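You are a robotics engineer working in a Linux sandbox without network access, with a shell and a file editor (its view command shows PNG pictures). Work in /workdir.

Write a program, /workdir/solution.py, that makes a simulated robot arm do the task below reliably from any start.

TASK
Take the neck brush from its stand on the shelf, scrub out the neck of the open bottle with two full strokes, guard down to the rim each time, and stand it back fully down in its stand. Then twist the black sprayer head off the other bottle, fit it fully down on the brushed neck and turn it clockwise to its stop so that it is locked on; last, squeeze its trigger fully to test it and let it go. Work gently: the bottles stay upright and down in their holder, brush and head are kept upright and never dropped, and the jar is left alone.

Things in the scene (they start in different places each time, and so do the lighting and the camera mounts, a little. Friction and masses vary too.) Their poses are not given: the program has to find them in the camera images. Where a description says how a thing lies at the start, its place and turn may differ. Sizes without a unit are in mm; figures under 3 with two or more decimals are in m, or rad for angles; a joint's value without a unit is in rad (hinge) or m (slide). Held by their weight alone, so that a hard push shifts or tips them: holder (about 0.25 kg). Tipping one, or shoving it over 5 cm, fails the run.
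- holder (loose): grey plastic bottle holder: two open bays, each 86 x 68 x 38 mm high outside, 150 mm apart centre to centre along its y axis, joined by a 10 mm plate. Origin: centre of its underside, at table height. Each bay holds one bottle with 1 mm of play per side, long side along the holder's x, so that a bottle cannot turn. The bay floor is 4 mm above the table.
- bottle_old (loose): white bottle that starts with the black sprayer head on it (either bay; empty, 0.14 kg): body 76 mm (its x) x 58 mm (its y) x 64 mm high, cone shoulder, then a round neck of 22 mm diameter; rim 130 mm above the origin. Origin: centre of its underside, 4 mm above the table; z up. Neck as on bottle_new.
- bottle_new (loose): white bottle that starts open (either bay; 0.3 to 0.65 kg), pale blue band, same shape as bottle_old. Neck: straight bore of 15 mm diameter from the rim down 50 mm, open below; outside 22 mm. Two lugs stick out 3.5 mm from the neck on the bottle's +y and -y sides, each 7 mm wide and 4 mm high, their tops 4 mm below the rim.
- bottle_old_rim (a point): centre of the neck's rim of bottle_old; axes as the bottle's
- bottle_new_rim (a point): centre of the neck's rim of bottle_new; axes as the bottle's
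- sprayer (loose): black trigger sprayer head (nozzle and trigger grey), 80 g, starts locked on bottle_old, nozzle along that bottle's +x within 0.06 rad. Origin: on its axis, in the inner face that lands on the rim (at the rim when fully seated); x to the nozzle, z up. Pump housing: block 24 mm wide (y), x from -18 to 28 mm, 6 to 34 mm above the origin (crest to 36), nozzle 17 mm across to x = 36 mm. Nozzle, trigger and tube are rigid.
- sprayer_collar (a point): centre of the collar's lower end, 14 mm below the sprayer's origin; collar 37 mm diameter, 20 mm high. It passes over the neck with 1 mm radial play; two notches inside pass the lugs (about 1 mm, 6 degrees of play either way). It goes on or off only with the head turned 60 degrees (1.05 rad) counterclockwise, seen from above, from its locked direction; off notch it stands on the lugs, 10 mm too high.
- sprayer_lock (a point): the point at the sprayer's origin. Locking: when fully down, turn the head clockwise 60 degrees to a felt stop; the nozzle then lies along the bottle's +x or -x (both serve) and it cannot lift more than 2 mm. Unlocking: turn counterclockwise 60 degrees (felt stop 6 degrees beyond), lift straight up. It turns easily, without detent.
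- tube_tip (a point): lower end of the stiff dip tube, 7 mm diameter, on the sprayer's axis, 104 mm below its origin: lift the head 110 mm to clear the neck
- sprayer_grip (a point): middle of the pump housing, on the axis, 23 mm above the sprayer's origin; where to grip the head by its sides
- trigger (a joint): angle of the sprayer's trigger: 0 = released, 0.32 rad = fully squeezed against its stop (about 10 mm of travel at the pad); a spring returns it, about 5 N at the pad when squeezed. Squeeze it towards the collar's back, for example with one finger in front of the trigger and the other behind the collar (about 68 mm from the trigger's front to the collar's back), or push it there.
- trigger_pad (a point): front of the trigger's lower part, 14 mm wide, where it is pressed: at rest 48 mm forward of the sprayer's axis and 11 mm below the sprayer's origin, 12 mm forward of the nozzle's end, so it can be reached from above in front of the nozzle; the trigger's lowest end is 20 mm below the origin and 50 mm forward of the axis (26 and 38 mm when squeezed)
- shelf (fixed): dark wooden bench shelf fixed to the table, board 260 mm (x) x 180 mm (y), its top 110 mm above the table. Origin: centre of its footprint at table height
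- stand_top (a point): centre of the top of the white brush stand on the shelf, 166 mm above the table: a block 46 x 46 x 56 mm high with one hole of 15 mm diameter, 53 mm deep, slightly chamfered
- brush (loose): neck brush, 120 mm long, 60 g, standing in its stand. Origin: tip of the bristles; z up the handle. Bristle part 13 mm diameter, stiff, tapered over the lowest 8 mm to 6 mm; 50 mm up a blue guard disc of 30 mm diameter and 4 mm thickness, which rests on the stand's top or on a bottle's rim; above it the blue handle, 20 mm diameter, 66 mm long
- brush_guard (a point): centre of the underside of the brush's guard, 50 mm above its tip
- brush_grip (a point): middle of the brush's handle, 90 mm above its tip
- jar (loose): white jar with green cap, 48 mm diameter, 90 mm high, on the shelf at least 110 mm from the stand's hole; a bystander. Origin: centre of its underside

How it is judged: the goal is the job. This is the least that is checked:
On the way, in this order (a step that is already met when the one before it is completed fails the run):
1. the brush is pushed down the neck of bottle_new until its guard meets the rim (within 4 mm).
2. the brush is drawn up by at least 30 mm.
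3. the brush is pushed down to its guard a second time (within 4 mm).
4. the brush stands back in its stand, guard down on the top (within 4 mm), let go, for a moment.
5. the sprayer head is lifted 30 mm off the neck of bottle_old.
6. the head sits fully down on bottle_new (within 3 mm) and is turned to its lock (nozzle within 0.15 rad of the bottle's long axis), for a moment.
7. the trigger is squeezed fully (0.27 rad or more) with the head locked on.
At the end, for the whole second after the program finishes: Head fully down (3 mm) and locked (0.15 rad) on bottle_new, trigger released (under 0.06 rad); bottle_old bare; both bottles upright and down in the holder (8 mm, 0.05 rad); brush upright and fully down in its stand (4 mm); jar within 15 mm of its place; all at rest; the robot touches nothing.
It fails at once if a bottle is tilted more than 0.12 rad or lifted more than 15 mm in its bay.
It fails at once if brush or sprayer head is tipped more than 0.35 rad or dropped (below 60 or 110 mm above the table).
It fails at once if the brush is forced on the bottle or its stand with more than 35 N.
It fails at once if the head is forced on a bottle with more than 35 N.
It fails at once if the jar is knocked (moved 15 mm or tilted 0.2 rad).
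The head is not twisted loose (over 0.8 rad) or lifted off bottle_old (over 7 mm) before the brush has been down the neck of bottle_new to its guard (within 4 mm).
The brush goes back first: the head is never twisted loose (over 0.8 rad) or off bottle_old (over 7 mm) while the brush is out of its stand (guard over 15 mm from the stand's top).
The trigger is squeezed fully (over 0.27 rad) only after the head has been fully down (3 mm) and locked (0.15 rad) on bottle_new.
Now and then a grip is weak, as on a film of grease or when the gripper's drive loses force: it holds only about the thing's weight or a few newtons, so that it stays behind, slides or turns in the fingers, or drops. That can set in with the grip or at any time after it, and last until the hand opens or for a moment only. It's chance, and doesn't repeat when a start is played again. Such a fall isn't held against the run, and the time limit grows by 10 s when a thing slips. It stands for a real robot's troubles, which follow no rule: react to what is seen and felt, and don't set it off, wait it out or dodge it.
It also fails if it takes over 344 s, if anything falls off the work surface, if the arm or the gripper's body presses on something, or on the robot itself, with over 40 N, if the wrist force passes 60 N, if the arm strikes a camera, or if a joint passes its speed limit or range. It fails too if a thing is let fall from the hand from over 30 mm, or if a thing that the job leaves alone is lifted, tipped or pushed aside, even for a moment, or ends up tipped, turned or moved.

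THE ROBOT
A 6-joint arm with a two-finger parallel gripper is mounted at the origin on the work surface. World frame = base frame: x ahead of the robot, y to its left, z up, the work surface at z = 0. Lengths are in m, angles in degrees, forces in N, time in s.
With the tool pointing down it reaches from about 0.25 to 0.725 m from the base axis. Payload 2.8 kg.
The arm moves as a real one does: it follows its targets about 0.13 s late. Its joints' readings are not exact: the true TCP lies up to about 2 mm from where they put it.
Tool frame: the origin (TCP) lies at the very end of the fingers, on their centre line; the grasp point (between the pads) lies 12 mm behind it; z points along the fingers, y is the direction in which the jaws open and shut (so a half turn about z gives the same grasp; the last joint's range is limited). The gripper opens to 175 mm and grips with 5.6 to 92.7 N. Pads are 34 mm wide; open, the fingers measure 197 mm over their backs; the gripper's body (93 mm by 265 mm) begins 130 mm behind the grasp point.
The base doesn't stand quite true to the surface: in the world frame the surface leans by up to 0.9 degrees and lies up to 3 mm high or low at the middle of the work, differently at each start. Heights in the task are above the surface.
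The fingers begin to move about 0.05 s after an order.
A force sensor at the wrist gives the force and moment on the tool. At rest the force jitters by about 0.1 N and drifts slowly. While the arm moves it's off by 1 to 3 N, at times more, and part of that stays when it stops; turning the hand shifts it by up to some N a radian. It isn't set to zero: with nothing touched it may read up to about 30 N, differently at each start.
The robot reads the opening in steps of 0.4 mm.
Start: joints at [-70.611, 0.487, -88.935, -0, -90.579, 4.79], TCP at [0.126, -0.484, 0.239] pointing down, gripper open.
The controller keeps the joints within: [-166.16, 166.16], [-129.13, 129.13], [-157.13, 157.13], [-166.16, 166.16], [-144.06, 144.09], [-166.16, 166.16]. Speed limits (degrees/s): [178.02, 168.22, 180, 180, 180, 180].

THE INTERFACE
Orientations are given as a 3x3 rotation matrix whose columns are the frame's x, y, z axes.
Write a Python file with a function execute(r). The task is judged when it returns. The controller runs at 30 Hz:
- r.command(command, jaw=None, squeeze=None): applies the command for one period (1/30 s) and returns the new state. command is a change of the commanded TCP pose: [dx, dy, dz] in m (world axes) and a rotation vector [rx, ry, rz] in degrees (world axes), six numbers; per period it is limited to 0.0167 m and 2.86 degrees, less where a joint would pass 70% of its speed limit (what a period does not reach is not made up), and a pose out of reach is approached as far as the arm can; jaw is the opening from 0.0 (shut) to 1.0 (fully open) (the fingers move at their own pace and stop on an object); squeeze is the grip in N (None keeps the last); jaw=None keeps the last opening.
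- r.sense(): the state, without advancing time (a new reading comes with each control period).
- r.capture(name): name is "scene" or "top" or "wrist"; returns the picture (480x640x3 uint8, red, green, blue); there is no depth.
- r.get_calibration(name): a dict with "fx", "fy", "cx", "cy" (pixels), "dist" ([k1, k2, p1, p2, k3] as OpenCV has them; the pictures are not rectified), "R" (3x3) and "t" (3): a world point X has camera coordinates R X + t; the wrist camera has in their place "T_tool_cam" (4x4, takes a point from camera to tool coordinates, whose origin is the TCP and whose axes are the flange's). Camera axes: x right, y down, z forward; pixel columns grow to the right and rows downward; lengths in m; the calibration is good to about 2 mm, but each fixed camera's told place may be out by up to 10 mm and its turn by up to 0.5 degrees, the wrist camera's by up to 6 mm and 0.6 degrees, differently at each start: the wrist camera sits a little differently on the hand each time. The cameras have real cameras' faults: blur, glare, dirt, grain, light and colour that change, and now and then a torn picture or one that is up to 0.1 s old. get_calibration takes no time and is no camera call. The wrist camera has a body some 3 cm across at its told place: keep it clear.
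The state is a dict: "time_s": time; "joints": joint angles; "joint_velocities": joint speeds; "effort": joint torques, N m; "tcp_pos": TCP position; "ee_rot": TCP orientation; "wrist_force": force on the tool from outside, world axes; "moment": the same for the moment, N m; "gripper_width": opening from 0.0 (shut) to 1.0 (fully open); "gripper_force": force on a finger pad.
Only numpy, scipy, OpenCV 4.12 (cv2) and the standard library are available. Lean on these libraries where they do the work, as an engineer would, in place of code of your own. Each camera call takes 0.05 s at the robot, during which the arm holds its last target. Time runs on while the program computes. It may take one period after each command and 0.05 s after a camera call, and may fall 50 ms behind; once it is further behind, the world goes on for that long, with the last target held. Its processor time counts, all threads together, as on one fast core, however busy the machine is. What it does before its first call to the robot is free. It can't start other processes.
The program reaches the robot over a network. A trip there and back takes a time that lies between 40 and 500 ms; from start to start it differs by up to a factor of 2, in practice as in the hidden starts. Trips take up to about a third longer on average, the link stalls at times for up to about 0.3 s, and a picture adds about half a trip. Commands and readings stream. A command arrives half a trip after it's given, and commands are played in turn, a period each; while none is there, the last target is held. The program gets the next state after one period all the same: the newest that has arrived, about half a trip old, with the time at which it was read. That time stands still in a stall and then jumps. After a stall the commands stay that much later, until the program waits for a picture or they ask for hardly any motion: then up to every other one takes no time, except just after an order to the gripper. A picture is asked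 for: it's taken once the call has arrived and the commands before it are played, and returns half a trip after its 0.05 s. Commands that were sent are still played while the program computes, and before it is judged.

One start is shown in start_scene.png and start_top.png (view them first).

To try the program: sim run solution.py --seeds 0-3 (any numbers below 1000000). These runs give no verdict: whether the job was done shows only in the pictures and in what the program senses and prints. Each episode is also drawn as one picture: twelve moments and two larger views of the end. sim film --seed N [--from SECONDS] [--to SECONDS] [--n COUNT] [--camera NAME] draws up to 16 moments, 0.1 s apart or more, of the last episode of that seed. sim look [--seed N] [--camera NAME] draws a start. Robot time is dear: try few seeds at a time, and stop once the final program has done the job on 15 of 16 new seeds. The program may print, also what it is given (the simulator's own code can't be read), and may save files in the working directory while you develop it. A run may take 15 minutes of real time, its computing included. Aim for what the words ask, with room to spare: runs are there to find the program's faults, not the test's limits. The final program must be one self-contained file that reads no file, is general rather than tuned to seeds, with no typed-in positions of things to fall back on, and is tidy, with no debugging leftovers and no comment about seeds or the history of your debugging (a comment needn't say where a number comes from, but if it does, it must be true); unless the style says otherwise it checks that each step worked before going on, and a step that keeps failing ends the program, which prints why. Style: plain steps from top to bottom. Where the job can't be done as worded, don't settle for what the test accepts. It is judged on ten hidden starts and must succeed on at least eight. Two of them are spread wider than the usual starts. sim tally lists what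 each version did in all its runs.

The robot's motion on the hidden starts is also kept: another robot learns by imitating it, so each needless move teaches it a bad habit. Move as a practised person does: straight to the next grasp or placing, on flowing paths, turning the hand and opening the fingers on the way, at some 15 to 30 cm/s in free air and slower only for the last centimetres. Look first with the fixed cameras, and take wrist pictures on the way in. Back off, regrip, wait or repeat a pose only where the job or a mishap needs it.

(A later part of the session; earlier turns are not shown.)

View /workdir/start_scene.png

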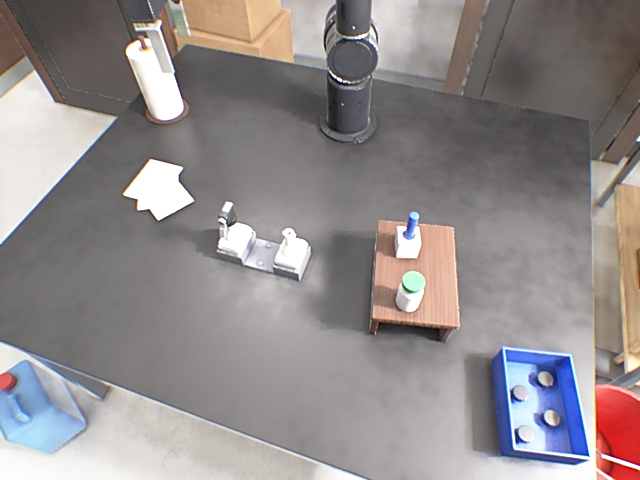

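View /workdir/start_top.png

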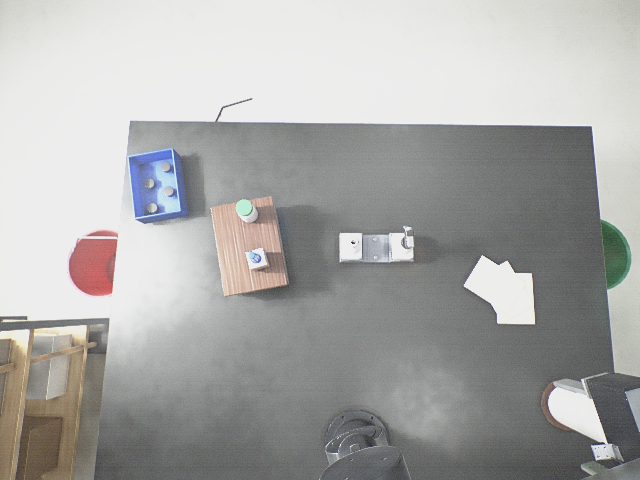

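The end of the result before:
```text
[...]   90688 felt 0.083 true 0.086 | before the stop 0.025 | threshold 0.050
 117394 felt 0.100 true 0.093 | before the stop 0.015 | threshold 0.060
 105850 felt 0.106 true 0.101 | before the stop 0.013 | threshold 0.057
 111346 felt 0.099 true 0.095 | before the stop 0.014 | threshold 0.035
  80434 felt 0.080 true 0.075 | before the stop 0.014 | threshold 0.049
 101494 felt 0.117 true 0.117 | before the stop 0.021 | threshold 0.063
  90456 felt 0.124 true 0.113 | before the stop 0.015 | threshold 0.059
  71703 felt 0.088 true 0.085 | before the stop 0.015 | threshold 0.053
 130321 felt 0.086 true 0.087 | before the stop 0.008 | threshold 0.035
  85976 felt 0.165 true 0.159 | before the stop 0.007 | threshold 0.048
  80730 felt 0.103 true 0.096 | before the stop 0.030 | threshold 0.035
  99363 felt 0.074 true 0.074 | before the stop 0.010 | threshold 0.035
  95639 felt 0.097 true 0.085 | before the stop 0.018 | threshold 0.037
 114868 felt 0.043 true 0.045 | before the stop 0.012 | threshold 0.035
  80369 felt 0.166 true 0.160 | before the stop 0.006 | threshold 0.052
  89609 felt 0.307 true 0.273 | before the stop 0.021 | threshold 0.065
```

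```bash
cd /workdir && md5sum solution.py && sim run solution.py --seeds 200
```

View /workdir/pics/film_113_206.png

```text
6703f28b081396cfbbfbe2bf5cfe4fbe  solution.py
seed 200: ran (47.32 s, 0.3 s of it while the program computed)
  peaks (forces smoothed over 0.04 s; joint_speed as a share of its limit): {'wrist_N': 15.21, 'joint_speed': 0.38}
  printed:
    Neck scrubbed twice; brush back in its stand.
    Head locked on the brushed neck.
    Trigger squeezed to its stop and let go.
seed 200 drawn, picture: /workdir/pics/film_115_200.png
1 run
```

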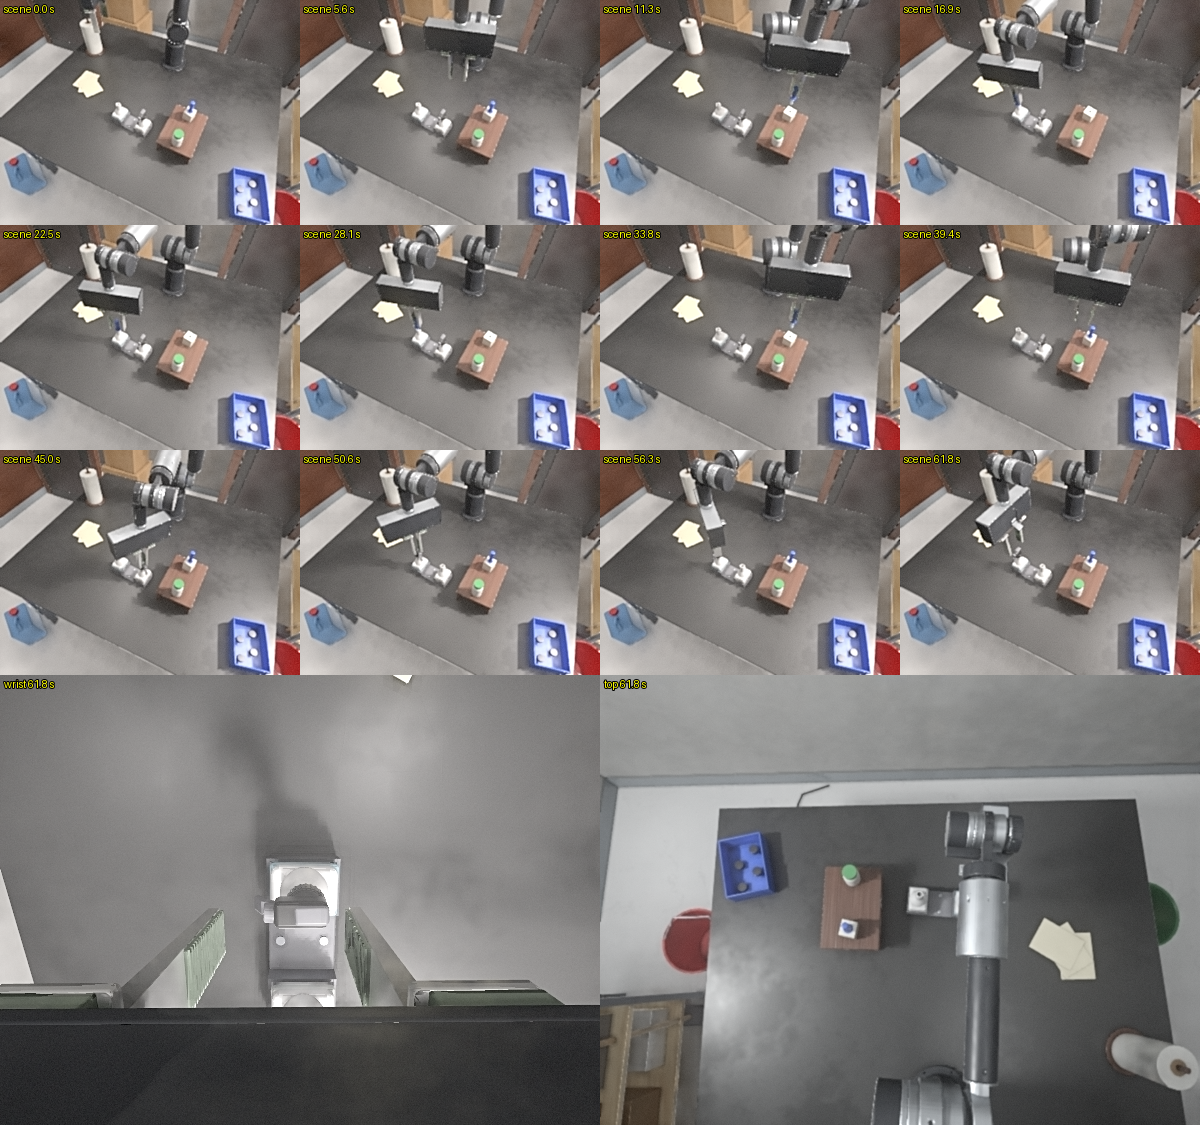

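```bash
cd /workdir && sim run solution.py --seeds 208-215 | tee f2.txt | grep -v -e printed
```

```text
seed 208: ran (60.42 s, 0.46 s of it while the program computed)
  peaks (forces smoothed over 0.04 s; joint_speed as a share of its limit): {'wrist_N': 12.12, 'joint_speed': 0.38}
    Looking for the brush again: it gave way in the fingers.
    Neck scrubbed twice; brush back in its stand.
    Head locked on the brushed neck.
    Trigger squeezed to its stop and let go.
seed 209: ran (43.72 s, 0.33 s of it while the program computed)
  peaks (forces smoothed over 0.04 s; joint_speed as a share of its limit): {'wrist_N': 24.41, 'joint_speed': 0.38}
    Neck scrubbed twice; brush back in its stand.
    Head locked on the brushed neck.
    Trigger squeezed to its stop and let go.
seed 210: ran (43.82 s, 0.32 s of it while the program computed)
  peaks (forces smoothed over 0.04 s; joint_speed as a share of its limit): {'wrist_N': 20.8, 'joint_speed': 0.38}
    Neck scrubbed twice; brush back in its stand.
    Head locked on the brushed neck.
    Trigger squeezed to its stop and let go.
seed 211: ran (49.29 s, 0.33 s of it while the program computed)
  peaks (forces smoothed over 0.04 s; joint_speed as a share of its limit): {'wrist_N': 8.84, 'joint_speed': 0.38}
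    Neck scrubbed twice; brush back in its stand.
    Head locked on the brushed neck.
    Trigger squeezed to its stop and let go.
seed 212: ran (49.65 s, 0.31 s of it while the program computed)
  peaks (forces smoothed over 0.04 s; joint_speed as a share of its limit): {'wrist_N': 20.49, 'joint_speed': 0.38}
    Neck scrubbed twice; brush back in its stand.
    Head locked on the brushed neck.
    Trigger squeezed to its stop and let go.
seed 213: ran (47.44 s, 0.28 s of it while the program computed)
  peaks (forces smoothed over 0.04 s; joint_speed as a share of its limit): {'wrist_N': 14.66, 'joint_speed': 0.38}
    Neck scrubbed twice; brush back in its stand.
    Head locked on the brushed neck.
    Trigger squeezed to its stop and let go.
seed 214: ran (44.97 s, 0.28 s of it while the program computed)
  peaks (forces smoothed over 0.04 s; joint_speed as a share of its limit): {'wrist_N': 11.88, 'joint_speed': 0.39}
    Neck scrubbed twice; brush back in its stand.
    Head locked on the brushed neck.
    Trigger squeezed to its stop and let go.
seed 215: ran (53.55 s, 0.33 s of it while the program computed)
  peaks (forces smoothed over 0.04 s; joint_speed as a share of its limit): {'wrist_N': 23.09, 'joint_speed': 0.38}
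    Neck scrubbed twice; brush back in its stand.
    Head locked on the brushed neck.
    Trigger squeezed to its stop and let go.
seed 208 drawn, picture: /workdir/pics/film_123_208.png
seed 209 drawn, picture: /workdir/pics/film_123_209.png
seed 210 drawn, picture: /workdir/pics/film_123_210.png
seed 211 drawn, picture: /workdir/pics/film_123_211.png
seed 212 drawn, picture: /workdir/pics/film_123_212.png
seed 213 drawn, picture: /workdir/pics/film_123_213.png
seed 214 drawn, picture: /workdir/pics/film_123_214.png
seed 215 drawn, picture: /workdir/pics/film_123_215.png
8 run
```

```bash
cd /workdir && sim run solution.py --seeds 216-223 | tee f3.txt | grep -v -e printed
```

```text
seed 216: ran (49.75 s, 0.28 s of it while the program computed)
  peaks (forces smoothed over 0.04 s; joint_speed as a share of its limit): {'wrist_N': 8.38, 'joint_speed': 0.38}
    Neck scrubbed twice; brush back in its stand.
    Head locked on the brushed neck.
    Trigger squeezed to its stop and let go.
seed 217: ran (48.93 s, 0.34 s of it while the program computed)
  peaks (forces smoothed over 0.04 s; joint_speed as a share of its limit): {'wrist_N': 23.21, 'joint_speed': 0.38}
    Neck scrubbed twice; brush back in its stand.
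    Head locked on the brushed neck.
    Trigger squeezed to its stop and let go.
seed 218: ran (51.81 s, 0.3 s of it while the program computed)
  peaks (forces smoothed over 0.04 s; joint_speed as a share of its limit): {'wrist_N': 23.31, 'joint_speed': 0.38}
    The grip faltered; gripping again.
    Neck scrubbed twice; brush back in its stand.
    Head locked on the brushed neck.
    Trigger squeezed to its stop and let go.
seed 219: ran (60.88 s, 0.31 s of it while the program computed)
  peaks (forces smoothed over 0.04 s; joint_speed as a share of its limit): {'wrist_N': 22.31, 'joint_speed': 0.38}
    The grip faltered; gripping again.
    Neck scrubbed twice; brush back in its stand.
    Head locked on the brushed neck.
    Trigger squeezed to its stop and let go.
seed 220: ran (54.39 s, 0.32 s of it while the program computed)
  peaks (forces smoothed over 0.04 s; joint_speed as a share of its limit): {'wrist_N': 12.08, 'joint_speed': 0.38}
    Neck scrubbed twice; brush back in its stand.
    Head locked on the brushed neck.
    Trigger squeezed to its stop and let go.
seed 221: ran (49.83 s, 0.31 s of it while the program computed)
  peaks (forces smoothed over 0.04 s; joint_speed as a share of its limit): {'wrist_N': 21.23, 'joint_speed': 0.38}
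    The grip faltered; gripping again.
    Neck scrubbed twice; brush back in its stand.
    Head locked on the brushed neck.
    Trigger squeezed to its stop and let go.
seed 222: ran (45.35 s, 0.3 s of it while the program computed)
  peaks (forces smoothed over 0.04 s; joint_speed as a share of its limit): {'wrist_N': 14.35, 'joint_speed': 0.38}
    Neck scrubbed twice; brush back in its stand.
    Head locked on the brushed neck.
    Trigger squeezed to its stop and let go.
seed 223: ran (45.7 s, 0.29 s of it while the program computed)
  peaks (forces smoothed over 0.04 s; joint_speed as a share of its limit): {'wrist_N': 20.28, 'joint_speed': 0.38}
    The grip faltered; gripping again.
    Neck scrubbed twice; brush back in its stand.
    Head locked on the brushed neck.
    Trigger squeezed to its stop and let go.
seed 216 drawn, picture: /workdir/pics/film_131_216.png
seed 217 drawn, picture: /workdir/pics/film_131_217.png
seed 218 drawn, picture: /workdir/pics/film_131_218.png
seed 219 drawn, picture: /workdir/pics/film_131_219.png
seed 220 drawn, picture: /workdir/pics/film_131_220.png
seed 221 drawn, picture: /workdir/pics/film_131_221.png
seed 222 drawn, picture: /workdir/pics/film_131_222.png
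seed 223 drawn, picture: /workdir/pics/film_131_223.png
8 run
```

```bash
cd /workdir && python3 - <<'EOF'
import cv2,numpy as np
for n,(run,seeds) in enumerate(((123,range(208,216)),(131,range(216,224)))):
    T=[]
    for s in seeds:
        im=cv2.imread(f'pics/film_{run}_{s}.png')
        w=cv2.resize(im[675+150:675+350,200:400],(360,360),interpolation=cv2.INTER_CUBIC)
        a=cv2.resize(im[60:180,70:240],(255,180),interpolation=cv2.INTER_CUBIC)
        b=cv2.resize(im[450+60:450+180,900+70:900+240],(255,180),interpolation=cv2.INTER_CUBIC)
        t=cv2.resize(im[675+130:675+330,600+170:600+430],(300,360*200//260+0),interpolation=cv2.INTER_CUBIC)
        t=cv2.copyMakeBorder(cv2.resize(t,(300,231)),0,129,0,0,cv2.BORDER_CONSTANT)
        x=np.hstack([w,np.vstack([a,b]),t]); cv2.putText(x,str(s),(5,25),0,.8,(0,255,255),2); T.append(x)
    cv2.imwrite(f'end{n}.png',np.vstack([np.hstack(T[i:i+2]) for i in range(0,8,2)]))
EOF
sim tally | tail -8; md5sum solution.py
```

View /workdir/end0.png

View /workdir/end1.png

```text
version 9, t.py: 6 runs, on seeds 14-19; peak wrist force 21 N, highest fall 0 mm, largest shift of a thing to be left alone 0 mm
version 10, t.py: 6 runs, on seeds 120,123,126,130,133,139; peak wrist force 22 N, highest fall 0 mm, largest shift of a thing to be left alone 0 mm
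version 11, t.py: 3 runs, on seeds 123,126,130; peak wrist force 62 N, highest fall 36 mm, largest shift of a thing to be left alone 0 mm
version 12, t.py: 2 runs, on seeds 126,130; peak wrist force 34 N, highest fall 2 mm, largest shift of a thing to be left alone 0 mm
version 13, t.py: 3 runs, on seeds 123,126,130; peak wrist force 23 N, highest fall 3 mm, largest shift of a thing to be left alone 0 mm
version 14, t.py: 3 runs, on seeds 140-141,200; peak wrist force 20 N, highest fall 0 mm, largest shift of a thing to be left alone 0 mm
version 15, solution.py: 8 runs, on seeds 200-207; peak wrist force 23 N, highest fall 0 mm, largest shift of a thing to be left alone 0 mm
version 16, solution.py as it stands: 17 runs, on seeds 200,208-223; peak wrist force 24 N, highest fall 0 mm, largest shift of a thing to be left alone 0 mm
6703f28b081396cfbbfbe2bf5cfe4fbe  solution.py
```

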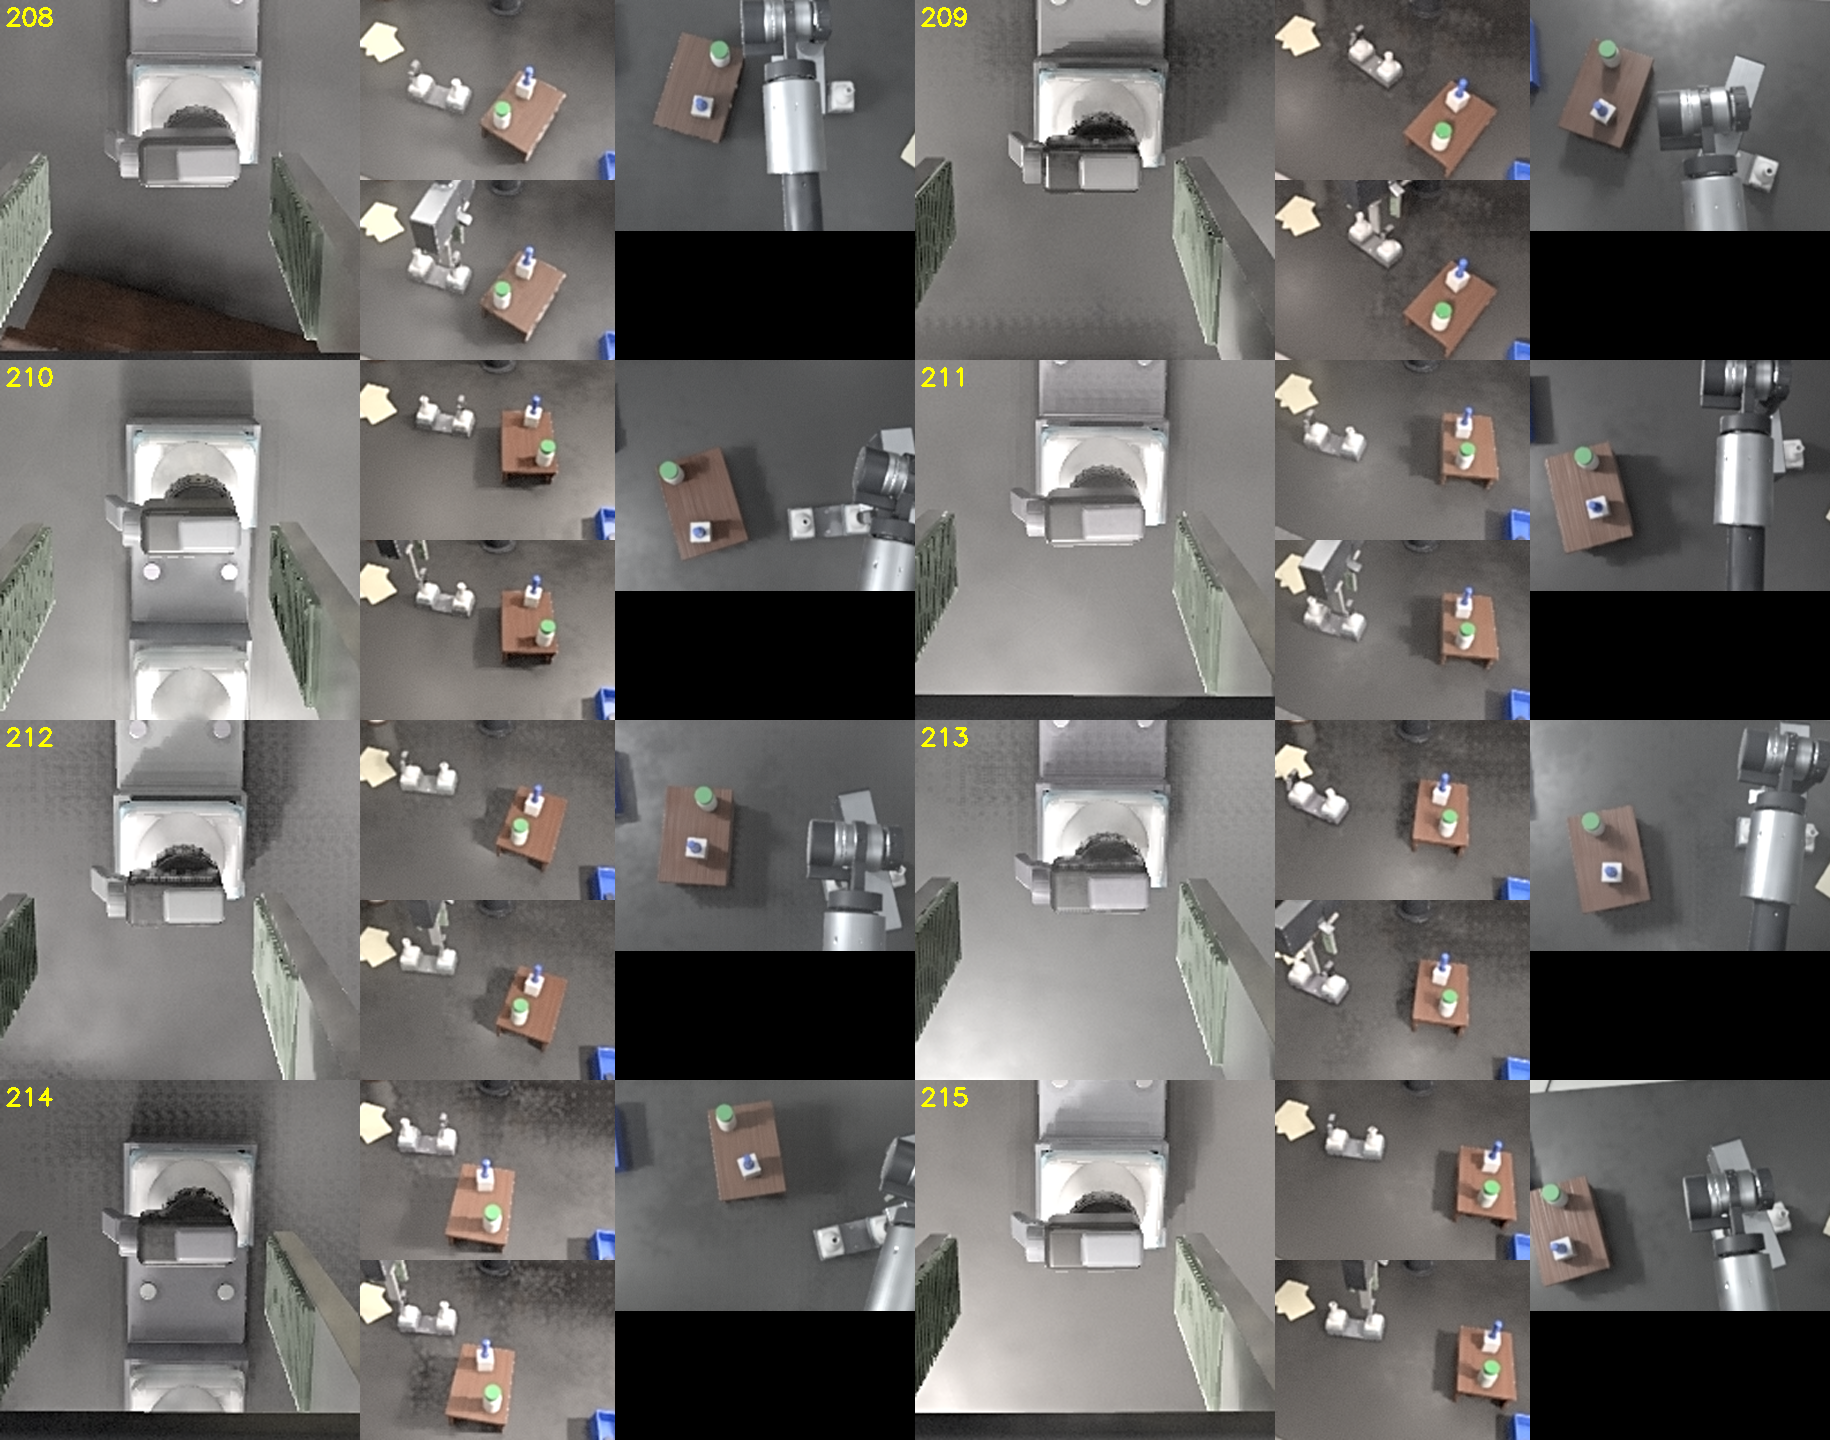

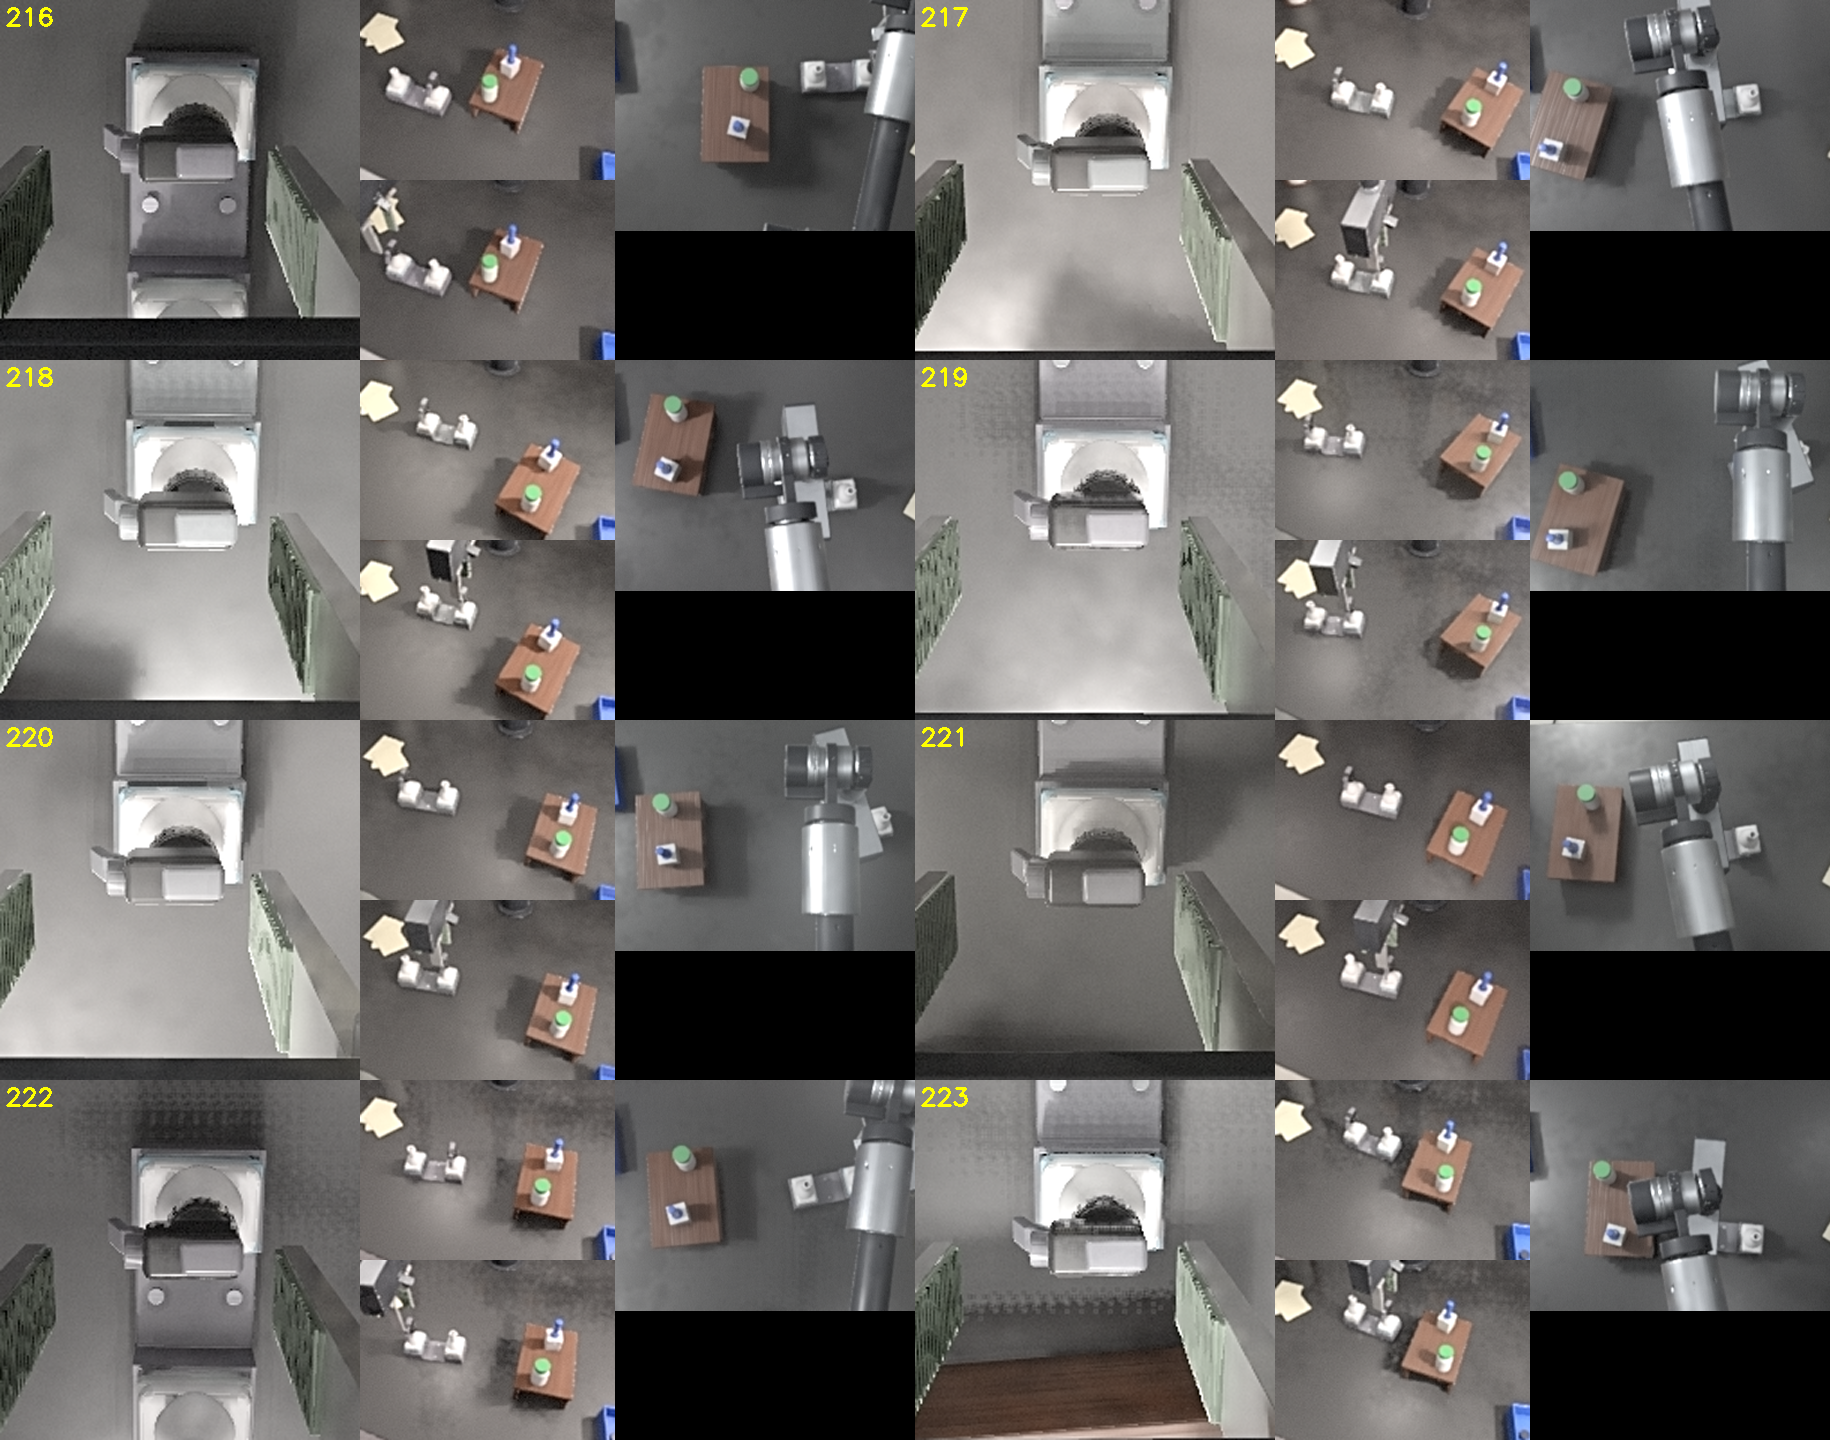

